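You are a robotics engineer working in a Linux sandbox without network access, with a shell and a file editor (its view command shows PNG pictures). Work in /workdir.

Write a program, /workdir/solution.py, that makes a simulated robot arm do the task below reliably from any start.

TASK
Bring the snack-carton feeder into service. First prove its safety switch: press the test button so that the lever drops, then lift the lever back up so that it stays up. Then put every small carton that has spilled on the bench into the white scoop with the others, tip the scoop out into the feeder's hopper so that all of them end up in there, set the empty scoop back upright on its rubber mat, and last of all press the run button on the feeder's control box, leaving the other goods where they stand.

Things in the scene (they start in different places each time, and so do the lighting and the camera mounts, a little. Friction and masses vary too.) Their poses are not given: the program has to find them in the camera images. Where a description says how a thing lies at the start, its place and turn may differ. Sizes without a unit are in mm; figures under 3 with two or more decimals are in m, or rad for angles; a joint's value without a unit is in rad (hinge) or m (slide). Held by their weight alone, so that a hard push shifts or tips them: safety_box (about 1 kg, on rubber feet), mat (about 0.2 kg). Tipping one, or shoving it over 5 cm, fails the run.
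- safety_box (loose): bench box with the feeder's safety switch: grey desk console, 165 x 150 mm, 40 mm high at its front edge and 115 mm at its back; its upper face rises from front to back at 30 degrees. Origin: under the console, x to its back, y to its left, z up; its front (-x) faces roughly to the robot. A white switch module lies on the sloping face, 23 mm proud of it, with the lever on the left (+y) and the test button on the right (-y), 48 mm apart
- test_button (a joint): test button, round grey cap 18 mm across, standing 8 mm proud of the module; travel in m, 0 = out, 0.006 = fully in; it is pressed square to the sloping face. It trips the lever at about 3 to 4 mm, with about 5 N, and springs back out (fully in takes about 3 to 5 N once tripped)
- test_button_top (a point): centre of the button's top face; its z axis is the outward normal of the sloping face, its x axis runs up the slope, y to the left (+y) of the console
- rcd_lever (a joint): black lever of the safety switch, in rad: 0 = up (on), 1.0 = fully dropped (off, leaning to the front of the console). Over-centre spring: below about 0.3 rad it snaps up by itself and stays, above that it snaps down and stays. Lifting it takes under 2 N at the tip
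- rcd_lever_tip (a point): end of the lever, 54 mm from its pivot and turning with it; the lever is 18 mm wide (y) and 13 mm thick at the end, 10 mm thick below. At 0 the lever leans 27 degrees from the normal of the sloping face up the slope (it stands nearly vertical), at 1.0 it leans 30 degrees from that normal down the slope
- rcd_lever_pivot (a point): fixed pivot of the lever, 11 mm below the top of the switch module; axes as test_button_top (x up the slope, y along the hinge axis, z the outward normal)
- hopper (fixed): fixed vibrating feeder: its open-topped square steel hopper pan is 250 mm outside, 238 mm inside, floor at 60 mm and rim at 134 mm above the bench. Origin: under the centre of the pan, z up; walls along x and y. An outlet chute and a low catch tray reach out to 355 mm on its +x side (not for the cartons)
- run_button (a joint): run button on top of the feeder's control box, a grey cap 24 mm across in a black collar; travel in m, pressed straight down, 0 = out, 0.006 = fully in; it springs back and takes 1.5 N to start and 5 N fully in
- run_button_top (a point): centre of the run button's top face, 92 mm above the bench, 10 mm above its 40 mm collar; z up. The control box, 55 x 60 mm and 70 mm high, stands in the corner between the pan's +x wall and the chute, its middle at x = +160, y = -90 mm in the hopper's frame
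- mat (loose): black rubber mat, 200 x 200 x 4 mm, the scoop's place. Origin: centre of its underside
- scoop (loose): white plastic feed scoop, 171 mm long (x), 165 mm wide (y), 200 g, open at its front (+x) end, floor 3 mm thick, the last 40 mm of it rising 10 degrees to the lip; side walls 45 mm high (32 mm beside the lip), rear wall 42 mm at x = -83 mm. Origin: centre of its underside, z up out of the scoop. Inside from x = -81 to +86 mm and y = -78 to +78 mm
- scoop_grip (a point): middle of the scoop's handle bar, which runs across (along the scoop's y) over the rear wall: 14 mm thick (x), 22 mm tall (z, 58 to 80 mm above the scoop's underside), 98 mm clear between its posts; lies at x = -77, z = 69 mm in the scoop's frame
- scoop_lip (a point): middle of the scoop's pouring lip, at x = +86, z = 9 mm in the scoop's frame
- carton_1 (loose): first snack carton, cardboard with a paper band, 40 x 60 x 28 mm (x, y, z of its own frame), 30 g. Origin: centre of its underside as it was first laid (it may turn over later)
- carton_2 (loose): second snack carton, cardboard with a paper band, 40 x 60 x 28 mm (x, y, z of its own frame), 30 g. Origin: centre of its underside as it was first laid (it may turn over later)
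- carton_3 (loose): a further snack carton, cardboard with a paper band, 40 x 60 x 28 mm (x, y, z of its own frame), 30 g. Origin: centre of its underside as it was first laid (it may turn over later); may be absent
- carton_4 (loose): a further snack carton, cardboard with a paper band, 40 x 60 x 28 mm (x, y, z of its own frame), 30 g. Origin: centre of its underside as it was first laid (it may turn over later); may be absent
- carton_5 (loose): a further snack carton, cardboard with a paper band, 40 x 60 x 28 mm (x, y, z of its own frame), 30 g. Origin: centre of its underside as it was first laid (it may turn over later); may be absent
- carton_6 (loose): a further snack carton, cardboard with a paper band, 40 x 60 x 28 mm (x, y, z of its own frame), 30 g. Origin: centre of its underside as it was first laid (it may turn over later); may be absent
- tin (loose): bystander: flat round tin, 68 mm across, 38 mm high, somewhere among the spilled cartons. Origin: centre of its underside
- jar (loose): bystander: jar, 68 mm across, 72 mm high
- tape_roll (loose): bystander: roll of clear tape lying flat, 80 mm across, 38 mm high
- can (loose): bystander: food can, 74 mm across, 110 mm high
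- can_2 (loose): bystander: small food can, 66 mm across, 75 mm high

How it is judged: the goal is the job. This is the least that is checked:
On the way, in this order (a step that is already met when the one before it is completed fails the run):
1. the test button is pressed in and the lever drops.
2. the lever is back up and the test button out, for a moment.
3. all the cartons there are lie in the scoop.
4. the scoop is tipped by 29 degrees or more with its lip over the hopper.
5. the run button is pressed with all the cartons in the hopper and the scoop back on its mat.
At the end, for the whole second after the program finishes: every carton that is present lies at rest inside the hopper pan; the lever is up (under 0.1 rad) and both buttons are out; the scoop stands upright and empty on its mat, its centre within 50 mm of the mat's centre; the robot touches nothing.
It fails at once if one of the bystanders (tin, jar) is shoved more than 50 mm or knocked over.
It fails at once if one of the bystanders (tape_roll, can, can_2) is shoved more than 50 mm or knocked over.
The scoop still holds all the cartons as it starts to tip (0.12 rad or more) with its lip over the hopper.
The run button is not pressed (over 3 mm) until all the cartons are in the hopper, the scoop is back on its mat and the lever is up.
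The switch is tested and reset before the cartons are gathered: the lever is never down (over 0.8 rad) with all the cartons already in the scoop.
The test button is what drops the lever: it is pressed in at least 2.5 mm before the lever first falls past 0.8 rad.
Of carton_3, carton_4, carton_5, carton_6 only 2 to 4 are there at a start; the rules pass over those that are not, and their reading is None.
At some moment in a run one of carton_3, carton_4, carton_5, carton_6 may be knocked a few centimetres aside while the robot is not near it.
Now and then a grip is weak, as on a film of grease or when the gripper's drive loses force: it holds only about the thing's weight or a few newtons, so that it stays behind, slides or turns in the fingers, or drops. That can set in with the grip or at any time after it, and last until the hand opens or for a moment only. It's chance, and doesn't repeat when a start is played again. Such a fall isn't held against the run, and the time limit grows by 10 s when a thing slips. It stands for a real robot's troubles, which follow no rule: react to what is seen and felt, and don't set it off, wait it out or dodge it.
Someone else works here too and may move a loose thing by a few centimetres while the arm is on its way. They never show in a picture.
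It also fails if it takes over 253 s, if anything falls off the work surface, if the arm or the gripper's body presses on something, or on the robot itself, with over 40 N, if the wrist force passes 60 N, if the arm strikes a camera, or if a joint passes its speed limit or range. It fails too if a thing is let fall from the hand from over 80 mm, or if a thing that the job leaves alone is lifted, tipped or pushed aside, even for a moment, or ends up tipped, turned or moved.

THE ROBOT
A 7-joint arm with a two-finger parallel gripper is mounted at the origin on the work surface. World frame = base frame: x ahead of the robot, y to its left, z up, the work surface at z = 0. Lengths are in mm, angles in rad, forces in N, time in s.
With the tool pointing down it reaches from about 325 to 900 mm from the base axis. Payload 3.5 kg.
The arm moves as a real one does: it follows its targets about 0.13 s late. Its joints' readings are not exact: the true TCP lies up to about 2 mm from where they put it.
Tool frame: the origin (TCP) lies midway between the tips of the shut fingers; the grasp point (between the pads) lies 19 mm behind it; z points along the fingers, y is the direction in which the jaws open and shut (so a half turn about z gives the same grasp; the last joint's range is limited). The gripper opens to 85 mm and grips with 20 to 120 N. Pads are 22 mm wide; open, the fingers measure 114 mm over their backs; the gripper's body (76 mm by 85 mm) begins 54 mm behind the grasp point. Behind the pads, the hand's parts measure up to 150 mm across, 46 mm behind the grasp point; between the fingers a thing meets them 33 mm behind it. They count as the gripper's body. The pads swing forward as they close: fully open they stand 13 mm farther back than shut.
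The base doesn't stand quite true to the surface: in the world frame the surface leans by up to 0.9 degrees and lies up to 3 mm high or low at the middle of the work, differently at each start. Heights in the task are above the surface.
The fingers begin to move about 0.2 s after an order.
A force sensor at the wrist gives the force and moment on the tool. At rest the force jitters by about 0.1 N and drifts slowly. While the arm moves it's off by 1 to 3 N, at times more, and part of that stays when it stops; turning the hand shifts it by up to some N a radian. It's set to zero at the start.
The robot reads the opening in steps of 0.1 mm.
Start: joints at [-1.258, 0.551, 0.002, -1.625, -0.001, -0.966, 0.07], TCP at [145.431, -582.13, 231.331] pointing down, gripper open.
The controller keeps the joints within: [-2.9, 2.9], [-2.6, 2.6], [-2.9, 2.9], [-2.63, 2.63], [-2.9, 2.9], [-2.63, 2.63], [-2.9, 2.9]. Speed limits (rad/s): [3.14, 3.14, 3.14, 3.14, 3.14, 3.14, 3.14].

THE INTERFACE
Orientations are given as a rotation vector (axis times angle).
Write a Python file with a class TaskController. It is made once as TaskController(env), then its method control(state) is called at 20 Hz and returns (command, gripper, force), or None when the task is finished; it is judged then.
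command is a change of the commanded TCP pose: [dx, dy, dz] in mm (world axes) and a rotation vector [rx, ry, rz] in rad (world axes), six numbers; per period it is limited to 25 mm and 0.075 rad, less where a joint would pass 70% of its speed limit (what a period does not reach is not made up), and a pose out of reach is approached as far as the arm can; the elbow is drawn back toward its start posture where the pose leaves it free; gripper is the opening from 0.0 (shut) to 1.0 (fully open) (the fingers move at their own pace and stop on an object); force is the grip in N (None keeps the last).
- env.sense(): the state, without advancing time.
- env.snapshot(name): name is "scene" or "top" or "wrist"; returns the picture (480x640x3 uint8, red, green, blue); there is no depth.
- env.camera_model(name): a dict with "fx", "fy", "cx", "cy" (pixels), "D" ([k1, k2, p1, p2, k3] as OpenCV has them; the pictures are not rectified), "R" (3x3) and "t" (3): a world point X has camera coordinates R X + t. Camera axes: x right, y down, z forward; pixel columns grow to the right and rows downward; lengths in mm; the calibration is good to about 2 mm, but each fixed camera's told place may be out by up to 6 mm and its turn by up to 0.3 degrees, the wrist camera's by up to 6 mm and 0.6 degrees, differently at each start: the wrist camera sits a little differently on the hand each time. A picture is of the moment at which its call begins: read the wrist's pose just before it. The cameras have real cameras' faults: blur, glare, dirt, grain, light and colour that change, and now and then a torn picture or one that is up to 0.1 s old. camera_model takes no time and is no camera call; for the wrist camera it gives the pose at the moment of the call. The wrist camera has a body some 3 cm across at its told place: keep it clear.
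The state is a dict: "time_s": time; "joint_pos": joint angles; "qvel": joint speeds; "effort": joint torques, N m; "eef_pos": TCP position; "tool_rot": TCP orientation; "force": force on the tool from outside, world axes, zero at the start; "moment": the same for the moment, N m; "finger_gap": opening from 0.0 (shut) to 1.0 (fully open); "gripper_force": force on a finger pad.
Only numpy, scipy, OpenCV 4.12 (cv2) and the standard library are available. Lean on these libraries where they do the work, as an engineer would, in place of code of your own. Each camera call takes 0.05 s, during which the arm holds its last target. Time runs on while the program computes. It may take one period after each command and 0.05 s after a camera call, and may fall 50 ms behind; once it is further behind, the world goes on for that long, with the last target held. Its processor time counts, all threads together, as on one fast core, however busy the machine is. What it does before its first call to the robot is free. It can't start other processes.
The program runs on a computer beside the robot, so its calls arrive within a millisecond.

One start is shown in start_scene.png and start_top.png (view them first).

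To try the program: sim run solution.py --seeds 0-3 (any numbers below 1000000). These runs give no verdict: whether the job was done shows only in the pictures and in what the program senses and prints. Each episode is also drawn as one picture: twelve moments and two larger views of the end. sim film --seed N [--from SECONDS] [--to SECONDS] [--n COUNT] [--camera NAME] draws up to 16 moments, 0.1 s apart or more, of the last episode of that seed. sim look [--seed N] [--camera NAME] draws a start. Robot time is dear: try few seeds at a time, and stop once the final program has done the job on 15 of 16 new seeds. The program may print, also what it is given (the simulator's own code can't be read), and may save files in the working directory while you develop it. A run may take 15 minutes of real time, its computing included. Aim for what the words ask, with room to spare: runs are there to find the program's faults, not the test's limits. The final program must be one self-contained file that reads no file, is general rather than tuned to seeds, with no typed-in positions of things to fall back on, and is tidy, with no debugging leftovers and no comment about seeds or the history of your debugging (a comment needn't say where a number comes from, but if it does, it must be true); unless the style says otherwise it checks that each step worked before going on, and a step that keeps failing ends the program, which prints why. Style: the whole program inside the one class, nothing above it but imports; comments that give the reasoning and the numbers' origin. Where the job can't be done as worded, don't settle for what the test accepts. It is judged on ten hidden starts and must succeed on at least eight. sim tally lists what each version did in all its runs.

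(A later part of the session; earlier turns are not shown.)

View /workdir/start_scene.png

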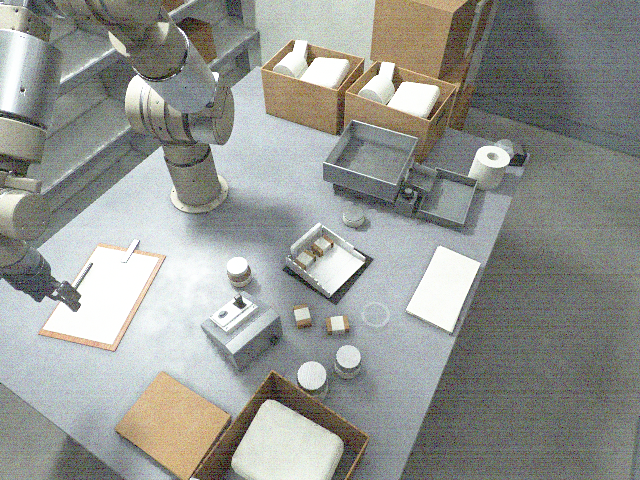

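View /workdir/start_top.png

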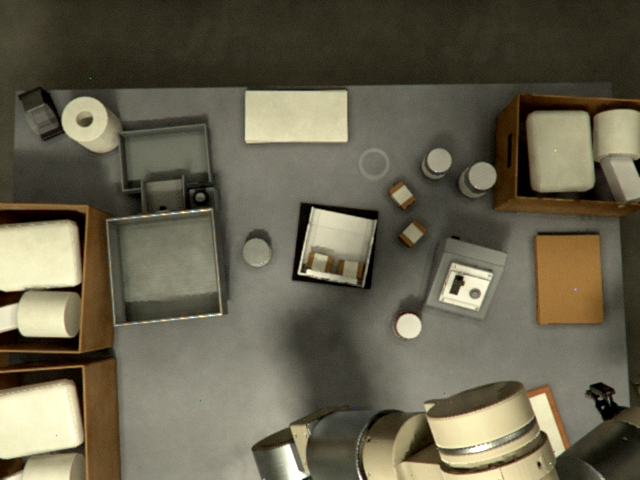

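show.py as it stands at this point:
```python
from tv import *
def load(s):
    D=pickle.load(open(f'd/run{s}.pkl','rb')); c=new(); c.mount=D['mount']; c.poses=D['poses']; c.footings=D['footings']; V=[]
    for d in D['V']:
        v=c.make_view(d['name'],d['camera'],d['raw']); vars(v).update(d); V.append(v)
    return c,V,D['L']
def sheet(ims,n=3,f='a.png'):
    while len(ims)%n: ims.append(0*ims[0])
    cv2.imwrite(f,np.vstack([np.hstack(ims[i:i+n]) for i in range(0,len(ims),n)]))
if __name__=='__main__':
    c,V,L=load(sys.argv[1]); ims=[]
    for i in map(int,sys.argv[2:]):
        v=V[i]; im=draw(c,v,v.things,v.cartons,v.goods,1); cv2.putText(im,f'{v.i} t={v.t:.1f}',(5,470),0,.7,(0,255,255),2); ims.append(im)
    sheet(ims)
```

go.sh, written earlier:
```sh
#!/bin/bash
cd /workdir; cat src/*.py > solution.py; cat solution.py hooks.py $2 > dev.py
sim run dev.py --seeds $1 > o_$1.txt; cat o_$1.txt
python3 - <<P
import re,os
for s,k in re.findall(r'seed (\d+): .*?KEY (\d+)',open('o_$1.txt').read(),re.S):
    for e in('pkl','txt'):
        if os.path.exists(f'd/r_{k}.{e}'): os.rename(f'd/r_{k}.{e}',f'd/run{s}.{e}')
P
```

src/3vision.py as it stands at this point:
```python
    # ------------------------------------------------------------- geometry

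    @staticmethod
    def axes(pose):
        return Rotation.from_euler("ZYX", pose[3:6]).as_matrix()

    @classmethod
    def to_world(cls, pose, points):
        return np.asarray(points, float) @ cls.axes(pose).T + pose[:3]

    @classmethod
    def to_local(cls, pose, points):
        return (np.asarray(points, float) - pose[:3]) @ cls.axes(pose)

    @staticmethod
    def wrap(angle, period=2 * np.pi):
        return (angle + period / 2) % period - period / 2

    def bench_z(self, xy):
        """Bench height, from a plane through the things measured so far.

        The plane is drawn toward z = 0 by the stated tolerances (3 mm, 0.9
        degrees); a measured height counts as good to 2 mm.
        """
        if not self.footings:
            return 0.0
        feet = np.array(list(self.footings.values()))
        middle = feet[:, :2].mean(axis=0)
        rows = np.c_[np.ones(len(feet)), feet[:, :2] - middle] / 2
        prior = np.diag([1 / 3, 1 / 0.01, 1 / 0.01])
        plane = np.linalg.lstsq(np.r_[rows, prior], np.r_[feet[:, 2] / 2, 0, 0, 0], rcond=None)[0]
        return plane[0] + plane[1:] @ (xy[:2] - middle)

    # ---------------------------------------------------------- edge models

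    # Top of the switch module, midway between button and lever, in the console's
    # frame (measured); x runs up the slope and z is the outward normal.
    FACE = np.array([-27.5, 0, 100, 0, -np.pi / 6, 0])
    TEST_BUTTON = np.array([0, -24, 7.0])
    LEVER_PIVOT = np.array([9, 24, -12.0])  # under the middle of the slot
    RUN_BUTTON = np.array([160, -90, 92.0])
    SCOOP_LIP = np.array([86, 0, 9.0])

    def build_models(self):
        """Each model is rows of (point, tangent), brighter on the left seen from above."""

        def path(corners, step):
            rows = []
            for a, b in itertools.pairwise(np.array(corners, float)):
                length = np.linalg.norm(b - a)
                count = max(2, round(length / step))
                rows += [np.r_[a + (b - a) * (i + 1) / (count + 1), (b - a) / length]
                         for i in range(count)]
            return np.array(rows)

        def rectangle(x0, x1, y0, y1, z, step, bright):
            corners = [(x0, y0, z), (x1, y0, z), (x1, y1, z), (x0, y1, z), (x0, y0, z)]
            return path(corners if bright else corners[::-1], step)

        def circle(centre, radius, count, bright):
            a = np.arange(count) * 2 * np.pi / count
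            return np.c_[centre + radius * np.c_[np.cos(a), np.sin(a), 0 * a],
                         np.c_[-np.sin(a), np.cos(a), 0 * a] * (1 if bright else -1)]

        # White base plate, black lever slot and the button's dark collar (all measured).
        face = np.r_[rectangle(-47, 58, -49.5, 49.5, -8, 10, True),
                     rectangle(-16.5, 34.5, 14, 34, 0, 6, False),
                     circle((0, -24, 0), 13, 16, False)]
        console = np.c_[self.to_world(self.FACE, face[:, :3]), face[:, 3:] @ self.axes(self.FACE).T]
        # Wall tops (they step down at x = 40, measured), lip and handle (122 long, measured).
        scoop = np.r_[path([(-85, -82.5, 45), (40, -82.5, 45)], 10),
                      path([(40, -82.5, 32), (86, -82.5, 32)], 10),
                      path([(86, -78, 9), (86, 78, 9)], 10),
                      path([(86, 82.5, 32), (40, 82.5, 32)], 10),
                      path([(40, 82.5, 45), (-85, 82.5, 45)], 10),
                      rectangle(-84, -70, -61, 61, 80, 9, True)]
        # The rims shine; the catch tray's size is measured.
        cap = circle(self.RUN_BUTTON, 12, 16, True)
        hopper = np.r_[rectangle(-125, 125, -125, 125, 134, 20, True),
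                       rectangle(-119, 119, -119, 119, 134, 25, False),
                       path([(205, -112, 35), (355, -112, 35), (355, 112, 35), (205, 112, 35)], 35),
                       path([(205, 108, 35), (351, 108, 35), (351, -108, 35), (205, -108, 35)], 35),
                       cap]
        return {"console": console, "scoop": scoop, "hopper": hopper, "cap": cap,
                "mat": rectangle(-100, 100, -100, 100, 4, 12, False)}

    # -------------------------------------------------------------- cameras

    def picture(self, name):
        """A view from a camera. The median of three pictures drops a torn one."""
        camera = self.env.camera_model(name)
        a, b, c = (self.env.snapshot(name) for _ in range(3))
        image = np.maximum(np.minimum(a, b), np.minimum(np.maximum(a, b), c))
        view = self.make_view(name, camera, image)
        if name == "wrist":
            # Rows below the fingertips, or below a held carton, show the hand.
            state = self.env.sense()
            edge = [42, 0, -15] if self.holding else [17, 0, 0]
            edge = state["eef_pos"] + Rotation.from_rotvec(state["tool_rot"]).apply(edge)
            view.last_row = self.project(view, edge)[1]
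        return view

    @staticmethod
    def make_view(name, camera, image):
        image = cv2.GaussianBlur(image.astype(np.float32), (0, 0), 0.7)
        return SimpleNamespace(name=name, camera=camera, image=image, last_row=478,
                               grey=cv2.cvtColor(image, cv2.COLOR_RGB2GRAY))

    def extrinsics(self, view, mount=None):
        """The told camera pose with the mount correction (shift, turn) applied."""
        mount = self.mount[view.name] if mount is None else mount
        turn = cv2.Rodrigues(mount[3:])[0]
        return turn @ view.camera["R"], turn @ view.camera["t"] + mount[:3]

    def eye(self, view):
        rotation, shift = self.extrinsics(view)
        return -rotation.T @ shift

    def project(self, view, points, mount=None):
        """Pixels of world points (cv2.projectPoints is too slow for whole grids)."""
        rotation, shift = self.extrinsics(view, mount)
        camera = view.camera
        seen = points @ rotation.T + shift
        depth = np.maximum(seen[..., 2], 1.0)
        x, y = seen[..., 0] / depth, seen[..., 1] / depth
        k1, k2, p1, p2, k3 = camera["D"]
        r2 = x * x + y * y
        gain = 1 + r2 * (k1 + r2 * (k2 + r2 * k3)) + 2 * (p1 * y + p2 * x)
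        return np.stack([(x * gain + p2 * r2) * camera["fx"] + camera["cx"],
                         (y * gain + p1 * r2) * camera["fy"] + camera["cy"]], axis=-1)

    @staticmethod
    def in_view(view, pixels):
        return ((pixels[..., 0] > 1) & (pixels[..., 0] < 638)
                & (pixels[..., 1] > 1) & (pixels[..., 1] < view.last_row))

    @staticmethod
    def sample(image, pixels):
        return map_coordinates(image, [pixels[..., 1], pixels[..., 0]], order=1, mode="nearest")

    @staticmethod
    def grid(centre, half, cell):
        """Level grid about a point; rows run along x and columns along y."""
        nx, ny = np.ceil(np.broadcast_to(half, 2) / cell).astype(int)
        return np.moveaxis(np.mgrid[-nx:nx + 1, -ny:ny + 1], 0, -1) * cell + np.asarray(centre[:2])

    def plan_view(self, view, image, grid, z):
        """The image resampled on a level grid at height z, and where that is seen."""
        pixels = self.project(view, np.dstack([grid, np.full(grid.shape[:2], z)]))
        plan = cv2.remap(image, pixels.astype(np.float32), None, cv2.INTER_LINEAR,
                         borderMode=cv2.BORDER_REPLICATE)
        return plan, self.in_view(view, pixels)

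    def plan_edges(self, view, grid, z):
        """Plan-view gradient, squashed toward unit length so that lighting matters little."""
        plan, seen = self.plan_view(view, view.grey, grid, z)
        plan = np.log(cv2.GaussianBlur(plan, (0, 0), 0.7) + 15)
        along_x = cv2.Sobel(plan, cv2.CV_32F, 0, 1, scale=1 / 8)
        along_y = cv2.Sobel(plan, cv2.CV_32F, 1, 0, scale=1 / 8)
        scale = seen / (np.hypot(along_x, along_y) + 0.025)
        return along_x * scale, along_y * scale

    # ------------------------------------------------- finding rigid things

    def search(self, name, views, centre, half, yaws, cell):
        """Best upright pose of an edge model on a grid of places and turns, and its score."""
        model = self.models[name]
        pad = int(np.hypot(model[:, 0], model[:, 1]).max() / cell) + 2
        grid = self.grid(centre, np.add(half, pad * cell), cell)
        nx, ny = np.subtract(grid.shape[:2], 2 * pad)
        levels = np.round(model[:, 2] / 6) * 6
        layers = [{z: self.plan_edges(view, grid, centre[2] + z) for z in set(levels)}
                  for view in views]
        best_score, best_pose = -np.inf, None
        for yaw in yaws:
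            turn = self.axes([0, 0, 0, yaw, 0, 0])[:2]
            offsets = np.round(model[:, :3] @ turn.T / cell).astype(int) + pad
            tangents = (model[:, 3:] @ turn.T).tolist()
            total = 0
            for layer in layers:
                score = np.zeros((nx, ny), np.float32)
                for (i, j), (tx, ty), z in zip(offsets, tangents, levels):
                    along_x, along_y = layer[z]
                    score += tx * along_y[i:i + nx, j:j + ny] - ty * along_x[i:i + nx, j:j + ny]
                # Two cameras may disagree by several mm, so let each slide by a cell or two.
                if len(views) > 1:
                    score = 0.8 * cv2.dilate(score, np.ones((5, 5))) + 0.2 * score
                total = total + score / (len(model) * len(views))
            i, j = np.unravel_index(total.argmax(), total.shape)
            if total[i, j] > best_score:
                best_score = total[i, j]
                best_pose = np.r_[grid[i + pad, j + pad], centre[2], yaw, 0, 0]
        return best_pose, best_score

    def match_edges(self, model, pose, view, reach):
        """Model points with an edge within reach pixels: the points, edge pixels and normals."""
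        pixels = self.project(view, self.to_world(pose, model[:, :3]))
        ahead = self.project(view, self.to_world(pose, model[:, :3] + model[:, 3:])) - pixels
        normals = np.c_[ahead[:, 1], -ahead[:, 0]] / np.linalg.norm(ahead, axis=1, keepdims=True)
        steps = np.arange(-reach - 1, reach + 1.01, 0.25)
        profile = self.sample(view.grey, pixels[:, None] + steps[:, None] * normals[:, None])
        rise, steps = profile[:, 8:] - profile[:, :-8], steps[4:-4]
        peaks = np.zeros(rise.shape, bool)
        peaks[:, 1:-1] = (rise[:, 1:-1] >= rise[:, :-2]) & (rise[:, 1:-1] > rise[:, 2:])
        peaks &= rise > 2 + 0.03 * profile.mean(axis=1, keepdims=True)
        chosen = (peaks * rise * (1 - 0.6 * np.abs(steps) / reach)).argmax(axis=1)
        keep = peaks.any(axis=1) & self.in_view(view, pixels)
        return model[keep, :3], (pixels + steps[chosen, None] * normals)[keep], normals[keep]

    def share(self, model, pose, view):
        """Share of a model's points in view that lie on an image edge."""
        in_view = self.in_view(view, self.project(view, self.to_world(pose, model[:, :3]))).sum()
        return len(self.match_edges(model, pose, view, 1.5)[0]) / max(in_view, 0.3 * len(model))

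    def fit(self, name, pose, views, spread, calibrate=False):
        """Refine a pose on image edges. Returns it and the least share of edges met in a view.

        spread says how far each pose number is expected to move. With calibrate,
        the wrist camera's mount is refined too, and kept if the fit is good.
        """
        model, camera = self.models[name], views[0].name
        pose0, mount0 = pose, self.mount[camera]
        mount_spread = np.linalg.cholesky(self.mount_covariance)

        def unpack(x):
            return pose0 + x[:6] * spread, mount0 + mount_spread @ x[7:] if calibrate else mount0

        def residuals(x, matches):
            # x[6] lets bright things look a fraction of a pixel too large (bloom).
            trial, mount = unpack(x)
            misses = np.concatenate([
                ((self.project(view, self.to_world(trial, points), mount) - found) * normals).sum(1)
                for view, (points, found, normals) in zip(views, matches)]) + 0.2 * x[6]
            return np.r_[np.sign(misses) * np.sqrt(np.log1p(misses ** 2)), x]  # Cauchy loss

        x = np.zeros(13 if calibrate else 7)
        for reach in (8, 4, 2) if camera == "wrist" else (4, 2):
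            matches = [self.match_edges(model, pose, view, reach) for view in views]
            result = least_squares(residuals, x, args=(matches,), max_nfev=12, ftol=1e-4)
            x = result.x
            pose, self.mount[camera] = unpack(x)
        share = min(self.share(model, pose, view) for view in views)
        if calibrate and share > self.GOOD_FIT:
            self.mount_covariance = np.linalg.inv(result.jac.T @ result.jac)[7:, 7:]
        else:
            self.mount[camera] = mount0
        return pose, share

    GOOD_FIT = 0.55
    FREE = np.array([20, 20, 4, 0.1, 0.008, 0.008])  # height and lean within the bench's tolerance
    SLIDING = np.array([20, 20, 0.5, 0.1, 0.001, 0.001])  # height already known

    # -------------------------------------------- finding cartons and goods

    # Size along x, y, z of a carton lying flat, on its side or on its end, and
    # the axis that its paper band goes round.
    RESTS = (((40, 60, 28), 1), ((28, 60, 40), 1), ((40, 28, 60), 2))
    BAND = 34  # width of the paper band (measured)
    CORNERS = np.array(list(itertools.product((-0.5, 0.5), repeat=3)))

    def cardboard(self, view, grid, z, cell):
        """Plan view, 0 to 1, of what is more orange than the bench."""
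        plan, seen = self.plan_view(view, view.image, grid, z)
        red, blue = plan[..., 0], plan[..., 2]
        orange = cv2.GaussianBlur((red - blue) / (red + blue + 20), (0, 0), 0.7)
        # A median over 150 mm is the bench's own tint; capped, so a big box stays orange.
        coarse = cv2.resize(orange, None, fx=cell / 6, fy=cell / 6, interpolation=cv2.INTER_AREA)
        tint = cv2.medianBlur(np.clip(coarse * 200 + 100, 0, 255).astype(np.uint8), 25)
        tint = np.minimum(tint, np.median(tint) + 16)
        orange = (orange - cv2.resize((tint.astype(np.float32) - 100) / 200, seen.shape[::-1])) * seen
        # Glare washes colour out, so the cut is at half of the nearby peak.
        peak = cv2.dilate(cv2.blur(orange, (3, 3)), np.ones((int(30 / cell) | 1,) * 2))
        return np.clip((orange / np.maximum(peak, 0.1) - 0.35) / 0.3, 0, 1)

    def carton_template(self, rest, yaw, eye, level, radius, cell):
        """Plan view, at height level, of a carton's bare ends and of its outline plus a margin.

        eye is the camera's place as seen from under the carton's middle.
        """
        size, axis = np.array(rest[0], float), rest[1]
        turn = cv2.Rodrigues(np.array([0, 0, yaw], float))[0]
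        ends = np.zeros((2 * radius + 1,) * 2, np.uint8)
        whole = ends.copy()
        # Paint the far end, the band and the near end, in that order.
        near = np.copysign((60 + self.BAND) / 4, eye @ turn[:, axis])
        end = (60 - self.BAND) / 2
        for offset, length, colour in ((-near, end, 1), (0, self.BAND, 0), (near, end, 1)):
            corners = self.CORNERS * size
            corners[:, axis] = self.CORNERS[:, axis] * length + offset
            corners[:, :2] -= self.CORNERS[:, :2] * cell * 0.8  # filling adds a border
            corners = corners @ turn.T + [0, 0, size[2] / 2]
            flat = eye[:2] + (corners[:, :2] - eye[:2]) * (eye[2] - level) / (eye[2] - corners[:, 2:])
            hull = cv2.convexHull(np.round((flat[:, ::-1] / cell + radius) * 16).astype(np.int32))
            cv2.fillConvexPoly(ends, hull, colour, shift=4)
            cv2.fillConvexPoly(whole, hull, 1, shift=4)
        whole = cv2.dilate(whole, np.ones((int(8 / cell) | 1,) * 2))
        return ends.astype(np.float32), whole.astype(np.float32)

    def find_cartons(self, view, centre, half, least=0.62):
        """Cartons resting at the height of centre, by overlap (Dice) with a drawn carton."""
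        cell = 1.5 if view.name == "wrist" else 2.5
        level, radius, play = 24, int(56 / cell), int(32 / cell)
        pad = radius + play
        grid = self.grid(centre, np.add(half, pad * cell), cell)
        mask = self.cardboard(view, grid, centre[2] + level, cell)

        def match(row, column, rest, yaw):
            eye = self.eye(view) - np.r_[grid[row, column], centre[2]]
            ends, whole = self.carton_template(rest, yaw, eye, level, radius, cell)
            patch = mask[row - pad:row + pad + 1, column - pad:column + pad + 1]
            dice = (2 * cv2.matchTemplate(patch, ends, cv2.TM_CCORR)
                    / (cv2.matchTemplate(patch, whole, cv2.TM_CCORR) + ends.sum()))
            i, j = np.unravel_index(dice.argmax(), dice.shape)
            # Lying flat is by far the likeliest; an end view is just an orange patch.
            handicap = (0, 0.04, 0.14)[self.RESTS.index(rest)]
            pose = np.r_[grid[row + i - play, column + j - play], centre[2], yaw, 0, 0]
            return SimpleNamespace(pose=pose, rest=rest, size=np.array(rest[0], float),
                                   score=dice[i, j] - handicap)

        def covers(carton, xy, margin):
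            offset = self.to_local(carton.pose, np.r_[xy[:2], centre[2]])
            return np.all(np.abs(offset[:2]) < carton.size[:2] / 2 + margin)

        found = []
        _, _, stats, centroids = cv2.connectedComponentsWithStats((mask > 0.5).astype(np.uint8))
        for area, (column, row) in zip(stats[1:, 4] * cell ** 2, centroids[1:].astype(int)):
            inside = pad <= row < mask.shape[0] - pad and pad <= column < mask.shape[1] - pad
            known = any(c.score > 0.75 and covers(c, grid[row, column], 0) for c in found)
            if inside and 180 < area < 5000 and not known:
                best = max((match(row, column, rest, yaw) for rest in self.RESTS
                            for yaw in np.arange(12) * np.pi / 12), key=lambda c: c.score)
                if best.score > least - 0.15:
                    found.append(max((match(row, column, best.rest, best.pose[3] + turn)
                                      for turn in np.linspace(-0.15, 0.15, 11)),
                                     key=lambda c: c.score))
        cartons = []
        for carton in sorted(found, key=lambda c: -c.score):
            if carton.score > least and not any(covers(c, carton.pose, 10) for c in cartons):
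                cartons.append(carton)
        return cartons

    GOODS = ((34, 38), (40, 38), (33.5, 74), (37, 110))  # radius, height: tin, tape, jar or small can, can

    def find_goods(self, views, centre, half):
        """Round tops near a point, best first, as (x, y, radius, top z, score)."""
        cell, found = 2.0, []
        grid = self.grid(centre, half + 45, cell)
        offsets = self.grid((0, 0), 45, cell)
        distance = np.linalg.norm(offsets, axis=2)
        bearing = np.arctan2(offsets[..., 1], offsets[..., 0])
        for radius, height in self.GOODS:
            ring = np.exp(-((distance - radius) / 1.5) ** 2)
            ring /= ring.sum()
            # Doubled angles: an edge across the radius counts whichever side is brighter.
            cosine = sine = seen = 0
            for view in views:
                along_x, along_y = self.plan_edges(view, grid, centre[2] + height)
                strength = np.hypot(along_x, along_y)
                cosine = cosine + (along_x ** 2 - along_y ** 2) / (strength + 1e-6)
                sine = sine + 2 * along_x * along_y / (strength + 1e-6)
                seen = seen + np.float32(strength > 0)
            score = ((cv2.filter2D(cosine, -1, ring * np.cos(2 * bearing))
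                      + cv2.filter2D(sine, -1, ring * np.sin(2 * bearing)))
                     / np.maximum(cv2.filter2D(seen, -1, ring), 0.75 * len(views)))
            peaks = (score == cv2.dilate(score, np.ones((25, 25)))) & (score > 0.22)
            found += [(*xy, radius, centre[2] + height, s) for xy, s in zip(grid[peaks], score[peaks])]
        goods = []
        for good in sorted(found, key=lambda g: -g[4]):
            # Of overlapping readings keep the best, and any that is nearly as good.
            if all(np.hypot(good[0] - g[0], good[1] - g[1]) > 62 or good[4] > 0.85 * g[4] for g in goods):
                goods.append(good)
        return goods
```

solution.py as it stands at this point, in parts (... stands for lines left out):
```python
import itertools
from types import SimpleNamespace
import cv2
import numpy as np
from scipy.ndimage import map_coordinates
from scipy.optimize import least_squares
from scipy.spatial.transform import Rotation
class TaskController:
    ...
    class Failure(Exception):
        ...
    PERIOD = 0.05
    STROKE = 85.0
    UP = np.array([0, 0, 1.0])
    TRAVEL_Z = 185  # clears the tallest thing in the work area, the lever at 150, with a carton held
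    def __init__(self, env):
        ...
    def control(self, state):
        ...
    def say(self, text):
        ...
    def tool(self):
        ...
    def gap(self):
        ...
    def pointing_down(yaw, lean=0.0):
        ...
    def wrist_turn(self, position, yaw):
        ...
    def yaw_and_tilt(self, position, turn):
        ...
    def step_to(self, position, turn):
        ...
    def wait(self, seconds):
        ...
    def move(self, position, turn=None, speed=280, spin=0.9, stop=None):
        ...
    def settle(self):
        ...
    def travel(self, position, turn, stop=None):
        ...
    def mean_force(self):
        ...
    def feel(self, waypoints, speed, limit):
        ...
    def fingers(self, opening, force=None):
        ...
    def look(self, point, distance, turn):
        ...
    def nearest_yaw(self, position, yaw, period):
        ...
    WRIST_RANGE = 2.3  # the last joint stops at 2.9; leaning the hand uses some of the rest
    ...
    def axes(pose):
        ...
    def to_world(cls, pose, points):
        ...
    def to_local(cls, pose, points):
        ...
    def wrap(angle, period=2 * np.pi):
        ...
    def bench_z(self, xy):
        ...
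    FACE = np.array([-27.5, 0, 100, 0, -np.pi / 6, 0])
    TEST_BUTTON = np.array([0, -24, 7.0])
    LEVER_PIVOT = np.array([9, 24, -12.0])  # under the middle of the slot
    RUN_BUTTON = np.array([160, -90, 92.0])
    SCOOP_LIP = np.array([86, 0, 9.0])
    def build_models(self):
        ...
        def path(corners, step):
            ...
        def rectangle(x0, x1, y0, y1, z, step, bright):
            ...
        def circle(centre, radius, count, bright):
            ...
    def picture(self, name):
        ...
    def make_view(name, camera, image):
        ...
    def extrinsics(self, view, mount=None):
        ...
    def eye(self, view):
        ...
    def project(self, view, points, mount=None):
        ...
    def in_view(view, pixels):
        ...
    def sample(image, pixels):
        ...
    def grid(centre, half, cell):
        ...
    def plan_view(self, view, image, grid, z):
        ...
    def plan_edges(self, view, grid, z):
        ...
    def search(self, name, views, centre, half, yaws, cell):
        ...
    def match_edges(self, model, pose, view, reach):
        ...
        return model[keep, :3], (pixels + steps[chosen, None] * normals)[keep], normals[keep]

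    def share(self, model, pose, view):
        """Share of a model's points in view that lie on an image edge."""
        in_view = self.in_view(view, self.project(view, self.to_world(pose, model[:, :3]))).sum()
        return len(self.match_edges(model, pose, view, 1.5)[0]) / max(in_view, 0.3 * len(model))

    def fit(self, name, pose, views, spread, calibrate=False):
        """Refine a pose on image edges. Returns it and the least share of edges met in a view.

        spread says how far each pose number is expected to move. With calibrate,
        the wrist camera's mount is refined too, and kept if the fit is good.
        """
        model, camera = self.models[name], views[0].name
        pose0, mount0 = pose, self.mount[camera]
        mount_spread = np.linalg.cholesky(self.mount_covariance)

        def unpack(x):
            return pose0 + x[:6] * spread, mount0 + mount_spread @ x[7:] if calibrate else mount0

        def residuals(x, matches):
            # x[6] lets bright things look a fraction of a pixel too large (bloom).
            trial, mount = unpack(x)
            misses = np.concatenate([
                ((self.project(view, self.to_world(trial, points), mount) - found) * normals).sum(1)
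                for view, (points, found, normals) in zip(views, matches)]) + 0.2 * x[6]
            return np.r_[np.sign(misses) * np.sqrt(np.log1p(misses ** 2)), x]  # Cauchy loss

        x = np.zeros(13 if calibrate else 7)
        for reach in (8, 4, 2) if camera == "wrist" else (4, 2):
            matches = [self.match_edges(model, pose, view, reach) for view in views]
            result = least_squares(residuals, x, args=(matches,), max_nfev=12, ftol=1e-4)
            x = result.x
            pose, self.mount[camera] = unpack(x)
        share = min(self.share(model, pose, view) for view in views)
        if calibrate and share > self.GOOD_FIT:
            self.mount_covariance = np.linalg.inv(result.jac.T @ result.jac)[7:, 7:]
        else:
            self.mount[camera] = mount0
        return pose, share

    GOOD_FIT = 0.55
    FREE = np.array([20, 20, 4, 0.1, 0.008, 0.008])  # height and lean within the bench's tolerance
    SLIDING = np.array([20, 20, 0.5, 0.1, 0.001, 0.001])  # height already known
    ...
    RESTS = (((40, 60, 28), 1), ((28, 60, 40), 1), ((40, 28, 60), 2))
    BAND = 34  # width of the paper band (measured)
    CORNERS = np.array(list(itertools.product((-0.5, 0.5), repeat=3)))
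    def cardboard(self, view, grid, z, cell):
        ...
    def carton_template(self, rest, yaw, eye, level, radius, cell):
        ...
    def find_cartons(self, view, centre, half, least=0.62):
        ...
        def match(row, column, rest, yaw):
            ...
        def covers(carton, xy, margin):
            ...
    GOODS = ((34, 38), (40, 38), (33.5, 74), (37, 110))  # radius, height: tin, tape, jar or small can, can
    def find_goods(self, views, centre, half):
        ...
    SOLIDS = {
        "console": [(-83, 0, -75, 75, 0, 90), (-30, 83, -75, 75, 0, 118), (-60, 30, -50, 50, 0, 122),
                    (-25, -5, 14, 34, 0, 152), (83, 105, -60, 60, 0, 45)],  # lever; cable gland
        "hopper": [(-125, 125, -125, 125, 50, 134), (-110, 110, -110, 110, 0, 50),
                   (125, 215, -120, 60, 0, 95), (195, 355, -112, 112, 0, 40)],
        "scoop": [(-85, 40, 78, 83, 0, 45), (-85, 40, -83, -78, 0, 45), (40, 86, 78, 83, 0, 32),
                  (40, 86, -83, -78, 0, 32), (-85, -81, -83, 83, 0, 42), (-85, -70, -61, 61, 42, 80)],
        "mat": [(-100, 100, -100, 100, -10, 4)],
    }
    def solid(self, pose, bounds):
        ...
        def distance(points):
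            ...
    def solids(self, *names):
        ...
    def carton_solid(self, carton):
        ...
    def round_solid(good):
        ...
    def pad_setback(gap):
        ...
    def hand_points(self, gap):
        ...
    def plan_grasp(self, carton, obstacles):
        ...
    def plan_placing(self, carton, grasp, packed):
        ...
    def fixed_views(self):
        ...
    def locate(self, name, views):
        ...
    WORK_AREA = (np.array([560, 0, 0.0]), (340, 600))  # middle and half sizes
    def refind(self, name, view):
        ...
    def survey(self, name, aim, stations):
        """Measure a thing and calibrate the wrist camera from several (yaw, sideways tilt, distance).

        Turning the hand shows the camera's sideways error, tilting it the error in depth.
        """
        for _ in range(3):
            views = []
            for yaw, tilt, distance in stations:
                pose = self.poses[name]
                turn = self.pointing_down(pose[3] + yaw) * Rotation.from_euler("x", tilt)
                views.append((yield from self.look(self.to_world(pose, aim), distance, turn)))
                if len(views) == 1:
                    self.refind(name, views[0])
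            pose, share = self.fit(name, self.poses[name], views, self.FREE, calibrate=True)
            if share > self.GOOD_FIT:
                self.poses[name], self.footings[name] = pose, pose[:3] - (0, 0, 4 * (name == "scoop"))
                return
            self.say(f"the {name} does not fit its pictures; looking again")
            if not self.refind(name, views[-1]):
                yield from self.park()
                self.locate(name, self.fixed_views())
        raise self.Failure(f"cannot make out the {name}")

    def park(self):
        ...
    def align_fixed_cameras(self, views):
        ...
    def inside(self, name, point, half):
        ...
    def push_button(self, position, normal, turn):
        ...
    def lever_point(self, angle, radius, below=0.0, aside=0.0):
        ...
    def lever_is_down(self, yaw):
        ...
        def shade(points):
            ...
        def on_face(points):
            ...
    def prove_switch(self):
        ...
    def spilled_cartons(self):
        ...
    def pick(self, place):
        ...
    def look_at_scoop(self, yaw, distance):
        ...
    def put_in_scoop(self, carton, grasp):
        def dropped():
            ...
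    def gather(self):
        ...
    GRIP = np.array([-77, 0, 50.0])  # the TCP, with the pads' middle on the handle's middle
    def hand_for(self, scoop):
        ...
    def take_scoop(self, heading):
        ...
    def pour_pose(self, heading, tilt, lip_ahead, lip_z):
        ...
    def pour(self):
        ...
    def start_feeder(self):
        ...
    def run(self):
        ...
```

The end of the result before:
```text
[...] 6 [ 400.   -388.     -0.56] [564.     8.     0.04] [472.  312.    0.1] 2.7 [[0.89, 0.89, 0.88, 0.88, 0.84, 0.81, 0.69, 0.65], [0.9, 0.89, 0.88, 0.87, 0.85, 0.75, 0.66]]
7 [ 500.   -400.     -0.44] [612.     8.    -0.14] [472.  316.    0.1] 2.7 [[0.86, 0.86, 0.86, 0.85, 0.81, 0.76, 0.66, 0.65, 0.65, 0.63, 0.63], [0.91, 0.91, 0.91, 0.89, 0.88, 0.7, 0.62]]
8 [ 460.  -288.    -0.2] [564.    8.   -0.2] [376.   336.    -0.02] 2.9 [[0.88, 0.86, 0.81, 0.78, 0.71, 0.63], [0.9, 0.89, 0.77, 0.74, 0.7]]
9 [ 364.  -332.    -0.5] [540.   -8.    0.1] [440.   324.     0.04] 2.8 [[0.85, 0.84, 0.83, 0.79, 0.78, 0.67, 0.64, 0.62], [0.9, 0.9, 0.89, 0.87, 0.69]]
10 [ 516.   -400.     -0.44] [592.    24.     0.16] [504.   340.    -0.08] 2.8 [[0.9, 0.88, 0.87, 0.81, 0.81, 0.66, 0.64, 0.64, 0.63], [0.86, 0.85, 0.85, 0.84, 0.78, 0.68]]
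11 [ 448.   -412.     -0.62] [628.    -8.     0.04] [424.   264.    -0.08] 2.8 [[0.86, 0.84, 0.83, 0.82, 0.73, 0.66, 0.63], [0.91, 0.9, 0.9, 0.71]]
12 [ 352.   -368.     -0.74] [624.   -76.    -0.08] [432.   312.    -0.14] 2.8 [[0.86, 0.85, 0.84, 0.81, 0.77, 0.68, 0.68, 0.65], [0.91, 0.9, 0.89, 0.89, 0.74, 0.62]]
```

```bash
cd /workdir; time ./go.sh 1; cat d/run1.txt
```

```text
seed 1: ran (30.51 s, 2.86 s of it while the program computed)
  peaks (forces smoothed over 0.04 s; joint_speed as a share of its limit): {'wrist_N': 1.24, 'joint_speed': 0.47}
  printed:
    KEY 05304071
     10.4 s: the console does not fit its pictures; looking again
     19.7 s: the console does not fit its pictures; looking again
     28.9 s: the console does not fit its pictures; looking again
     28.9 s: giving up: cannot make out the console
seed 1 drawn, picture: /workdir/pics/film_16_1.png
1 run
  5.3   fit console [2] [ 487.31 -383.09   -0.17] [-23.86   0.01   0.01] share 0.90
 10.4   fit console [2, 3, 4] [ 479.77 -383.88  -13.46] [-23.8    1.13  -0.15] share 0.26 [0. 0. 0. 0. 0. 0.]
 10.4   SAY the console does not fit its pictures; looking again
 10.4   fit console [4] [ 477.4  -389.08    0.03] [-23.74   0.03   0.01] share 0.79
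 14.6   fit console [5] [ 487.1  -383.29   -0.17] [-23.98   0.04   0.01] share 0.91
 19.7   fit console [5, 6, 7] [ 479.81 -383.84  -13.54] [-23.55   1.14  -0.12] share 0.26 [0. 0. 0. 0. 0. 0.]
 19.7   SAY the console does not fit its pictures; looking again
 19.7   fit console [7] [ 477.27 -389.1     0.02] [-23.84   0.05   0.01] share 0.82
 23.8   fit console [8] [ 487.06 -383.26   -0.24] [-23.89   0.06   0.02] share 0.92
 28.9   fit console [8, 9, 10] [ 479.75 -383.81  -13.58] [-23.64   1.14  -0.08] share 0.26 [0. 0. 0. 0. 0. 0.]
 28.9   SAY the console does not fit its pictures; looking again
 28.9   fit console [10] [ 477.26 -389.11   -0.08] [-23.78   0.08   0.02] share 0.79
 28.9   SAY giving up: cannot make out the console

real	0m53.382s
user	0m0.076s
sys	0m0.035s
```

```bash
cd /workdir; cat > ed.py <<'E'
def rep(f,*pairs):
    s=open(f).read()
    for a,b in zip(pairs[::2],pairs[1::2]):
        assert s.count(a)==1,(s.count(a),a); s=s.replace(a,b)
    open(f,'w').write(s)
E
python3 - <<'E'
from ed import rep
rep('src/3vision.py','views, spread, calibrate=False):','views, spread, sightings=None):',
'''move. With calibrate,
        the wrist camera's mount is refined too, and kept if the fit is good.
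        """
''','''move. Given
        sightings, the pose as each view alone has it, the wrist camera's mount is
        refined too, and kept if the fit is good.
        """
        calibrate = sightings is not None
''','''        for reach in (8, 4, 2) if camera == "wrist" else (4, 2):
            matches = [self.match_edges(model, pose, view, reach) for view in views]
''','''        for reach in (2.5, 3, 2) if calibrate else (5, 3, 2):
            matches = [self.match_edges(model, seen, view, reach)
                       for view, seen in zip(views, sightings or [pose] * len(views))]
            sightings = None
''','max_nfev=12','max_nfev=40')
rep('src/5task.py','            views = []\n','            views, sightings = [], []\n','''                if len(views) == 1:
                    self.refind(name, views[0])
''','''                self.refind(name, views[-1])
                sightings.append(self.poses[name])
''','self.FREE, calibrate=True','self.FREE, sightings=sightings')
E
cat src/*.py > solution.py; python3 - <<'E'
from show import *
c,V,L=load(1); S=[]
for v in V[2:5]: c.refind('console',v); S.append(c.poses['console'])
print(c.fit('console',S[-1],V[2:5],c.FREE,S),c.mount['wrist']*[1,1,1,57,57,57],np.sqrt(np.diag(c.mount_covariance))*[1,1,1,57,57,57])
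E
```

```text
(array([ 481.05, -386.24,   -1.34,   -0.42,    0.01,    0.  ]), np.float64(0.8333333333333334)) [-3.52  2.95 -0.14 -0.27 -0.1  -0.05] [ 0.23  0.34  0.32 35.82 29.44 54.3 ]
```

```bash
cd /workdir; python3 - <<'E'
from ed import rep
rep('src/3vision.py','''            self.mount_covariance = np.linalg.inv(result.jac.T @ result.jac)[7:, 7:]
''','''            left = np.linalg.inv(result.jac.T @ result.jac)[7:, 7:]
            self.mount_covariance = mount_spread @ left @ mount_spread.T
''')
E
time ./go.sh 1; cat d/run1.txt
```

```text
seed 1: ran (152.19 s, 7.99 s of it while the program computed)
  peaks (forces smoothed over 0.04 s; joint_speed as a share of its limit): {'wrist_N': 12.15, 'joint_speed': 0.47}; upsets: ['carton_4 knocked at 37.2 s']
  printed:
    KEY 05304071
     18.1 s: the test button dropped the lever
     27.5 s: the lever is back up
     47.6 s: the carton slipped out of the fingers
     65.7 s: put a carton in the scoop
     84.2 s: put a carton in the scoop
    108.7 s: put a carton in the scoop
    150.2 s: run button 4.043482917481342
seed 1 drawn, picture: /workdir/pics/film_17_1.png
1 run
  5.1   fit console [2] [ 487.33 -383.09   -0.16] [-23.87   0.01   0.01] share 0.88
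  7.5   fit console [3] [ 479.84 -381.37   -0.02] [-23.93   0.02   0.01] share 0.90
 10.2   fit console [4] [ 477.37 -389.11    0.14] [-23.84   0.04   0.01] share 0.81
 10.2   fit console [2, 3, 4] [ 480.9  -386.21   -1.62] [-23.96   0.84   0.07] share 0.82 [-3.5   3.04  0.   -0.24 -0.1  -0.07]
 11.8   fit console [5] [ 480.38 -386.3    -1.67] [-24.05   0.84   0.08] share 0.94
 16.4   feel [-2.21  0.96  3.46] maxF 10.8
 18.1   fit console [6] [ 480.26 -386.09   -1.72] [-24.01   0.84   0.08] share 0.87
 18.1   SAY the test button dropped the lever
 20.8   fit console [7] [ 480.59 -386.61   -1.87] [-23.62   0.83   0.09] share 0.87
 26.1   feel None maxF 1.6
 27.5   fit console [8] [ 480.59 -386.8    -1.9 ] [-23.8    0.83   0.09] share 0.88
 27.5   SAY the lever is back up
 29.8   fit scoop [9] [624.12  55.76   0.54] [-2.72 -0.01  0.  ] share 0.84
 31.4   fit scoop [10] [623.77  55.5    1.02] [-2.67 -0.02 -0.  ] share 0.83
 31.4   fit scoop [9, 10] [623.56  55.67   2.54] [-2.68  0.05  0.07] share 0.93 [-3.74  4.26 -1.02 -0.04 -0.05 -0.09]
 33.5   fit hopper [11] [438.49 353.47  -1.16] [-3.4   0.    0.02] share 0.87
 34.7   fit hopper [12] [438.69 353.44  -2.02] [-3.67  0.01  0.02] share 0.98
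 34.7   fit hopper [11, 12] [438.42 353.3   -3.45] [-3.66  0.27  0.15] share 0.93 [-3.83  3.92 -0.4  -0.08 -0.03 -0.06]
 34.7   cartons top 13 z-1.8 ['652,-125,83d h28:0.88', '560,-202,15d h28:0.88', '425,98,83d h28:0.85', '578,20,-2d h28:0.84', '580,95,-5d h40:0.81']
 34.7   cartons scene 14 z-1.8 ['572,102,-7d h28:0.89', '422,102,81d h28:0.88', '560,-202,13d h28:0.87', '652,-125,82d h28:0.87', '575,25,-2d h28:0.65']
 40.1   cartons wrist 16 z-1.3 ['654,-125,83d h28:0.94', '561,-202,13d h28:0.94']
 40.1   goods ['638,-277 r34 z37:0.53', '642,-273 r40 z37:0.49', '648,-259 r34 z73:0.48', '574,-193 r34 z37:0.46', '738,-237 r34 z37:0.43', '670,-127 r34 z37:0.42', '568,-199 r40 z37:0.40', '742,-241 r40 z37:0.39', '488,-149 r34 z73:0.35', '668,7 r40 z37:0.34', '590,7 r34 z37:0.34', '828,-47 r40 z37:0.33', '506,-149 r37 z109:0.31', '660,-9 r37 z109:0.30', '592,-1 r34 z73:0.29', '584,11 r40 z37:0.29', '828,-49 r34 z37:0.28']
 40.1   grasp [ 654.   -125.      5.81] yaw 6.16 lean 0.00 w 40 open 60 room 32.9
 43.0   cartons wrist 17 z-1.3 ['656,-125,83d h28:0.89']
 46.2   feel None maxF 0.9
 46.8   fingers (0, 30) gap 39.1
 47.6   SAY the carton slipped out of the fingers
 51.2   cartons wrist 19 z-1.4 ['562,-202,13d h28:0.95', '653,-124,83d h28:0.92']
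 51.2   goods ['454,-160 r34 z37:0.76', '644,-278 r34 z37:0.61', '640,-272 r40 z37:0.60', '638,-266 r34 z73:0.53', '646,-134 r34 z37:0.38', '566,-214 r34 z37:0.38', '570,-34 r37 z109:0.35', '652,-128 r40 z37:0.34', '646,-138 r34 z73:0.33', '732,-240 r34 z37:0.33', '644,-30 r37 z109:0.32', '726,-240 r40 z37:0.30', '468,-364 r37 z109:0.29']
 51.2   grasp [ 561.5  -202.5     5.73] yaw 4.94 lean 0.00 w 40 open 60 room 23.6
 53.9   cartons wrist 20 z-1.4 ['562,-204,13d h28:0.90']
 57.1   feel None maxF 0.7
 57.6   fingers (0, 30) gap 39.1
 61.0   fit scoop [21] [623.62  55.61   2.26] [-2.58  0.05  0.07] share 0.83
 61.0   cartons wrist 21 z6.3 ['574,96,-5d h28:0.93', '577,20,-3d h28:0.87', '579,-30,8d h28:0.54']
 61.0   place [-5.03 42.04 34.12]
 64.8   feel None maxF 0.7
 65.3   fingers (45.115925058548,) gap 45.1
 65.7   SAY put a carton in the scoop
 69.5   cartons wrist 23 z-2.3 ['388,160,82d h28:0.93']
 69.5   goods ['404,158 r34 z36:0.37', '564,82 r37 z108:0.36', '562,88 r34 z72:0.33', '554,32 r37 z108:0.33', '400,162 r40 z36:0.32', '560,112 r34 z36:0.31']
 69.5   grasp [387.5  160.5    1.24] yaw 4.57 lean 0.00 w 60 open 80 room 29.4
 71.2   cartons wrist 24 z-2.3 ['389,160,84d h28:0.91']
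 74.4   feel None maxF 0.7
 75.0   fingers (0, 30) gap 59.1
 79.0   fit scoop [25] [623.18  55.59   2.38] [-2.69  0.05  0.07] share 0.88
 79.0   cartons wrist 25 z6.4 ['617,98,0d h28:0.93', '577,20,-2d h28:0.90']
 79.0   place [  0.97 -41.95  42.52]
 83.3   feel None maxF 0.5
 83.8   fingers (65.12177985948477,) gap 65.1
 84.2   SAY put a carton in the scoop
 87.3   cartons top 27 z-1.8 ['615,12,165d h28:0.88', '652,-122,85d h28:0.87', '618,98,0d h28:0.85', '550,60,88d h28:0.73', '312,562,93d h28:0.67', '385,592,62d h40:0.66']
 87.3   cartons scene 28 z-1.8 ['652,-122,82d h28:0.89', '615,102,0d h28:0.87', '570,92,-3d h40:0.79', '575,28,-3d h28:0.66']
 92.7   cartons wrist 30 z-1.3 ['654,-124,83d h28:0.94']
 92.7   goods ['646,-272 r34 z37:0.55', '640,-264 r34 z73:0.48', '734,-240 r34 z37:0.45', '630,6 r34 z37:0.42', '666,-128 r34 z37:0.41', '622,0 r40 z37:0.36', '646,-130 r34 z73:0.36', '830,-46 r40 z37:0.31', '486,-164 r34 z73:0.28', '752,-26 r40 z37:0.25', '734,30 r34 z73:0.24', '752,16 r40 z37:0.24', '830,26 r40 z37:0.22']
 92.7   grasp [ 654.  -124.     5.8] yaw 6.16 lean 0.00 w 40 open 60 room 33.8
 95.5   cartons wrist 31 z-1.3 ['654,-124,83d h28:0.89']
 98.7   feel None maxF 0.7
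 99.3   fingers (0, 30) gap 39.1
103.2   fit scoop [32] [623.76  55.44   2.54] [-2.7   0.05  0.07] share 0.78
103.2   cartons wrist 32 z6.5 ['621,10,167d h28:0.90', '616,97,0d h28:0.90', '577,19,174d h28:0.90', '618,145,0d h28:0.55']
103.2   place [36.98 42.03 32.1 ]
107.8   feel None maxF 0.7
108.3   fingers (45.115925058548,) gap 45.1
108.7   SAY put a carton in the scoop
111.4   cartons top 34 z-1.8 ['615,12,165d h28:0.88', '628,98,0d h28:0.84', '550,60,92d h28:0.72', '405,572,32d h28:0.68', '308,465,0d h60:0.65', '690,60,92d h28:0.64', '470,420,90d h60:0.64']
111.4   cartons scene 35 z-1.8 ['615,102,2d h28:0.85', '580,92,0d h40:0.78', '575,28,-3d h28:0.66']
116.8   fit scoop [36] [624.    55.45   2.45] [-2.67  0.06  0.07] share 0.85
116.8   fit mat [36] [631.27  57.92  -1.55] [-2.22  0.05  0.07] share 0.57
120.8   feel None maxF 0.7
121.4   fingers (0, 120) gap 12.1
138.0   feel [ 0.1  -0.03  3.23] maxF 9.4
138.6   fingers (34,) gap 34.0
141.2   fit scoop [45] [625.33  55.6    2.4 ] [-2.57  0.06  0.07] share 0.83
145.9   fit cap [47] [439.86 352.19  -3.46] [-3.66  0.27  0.15] share 0.75
149.8   feel [-0.34 -0.1   6.96] maxF 12.7
150.2   SAY run button 4.043482917481342

real	4m7.655s
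user	0m0.072s
sys	0m0.044s
```

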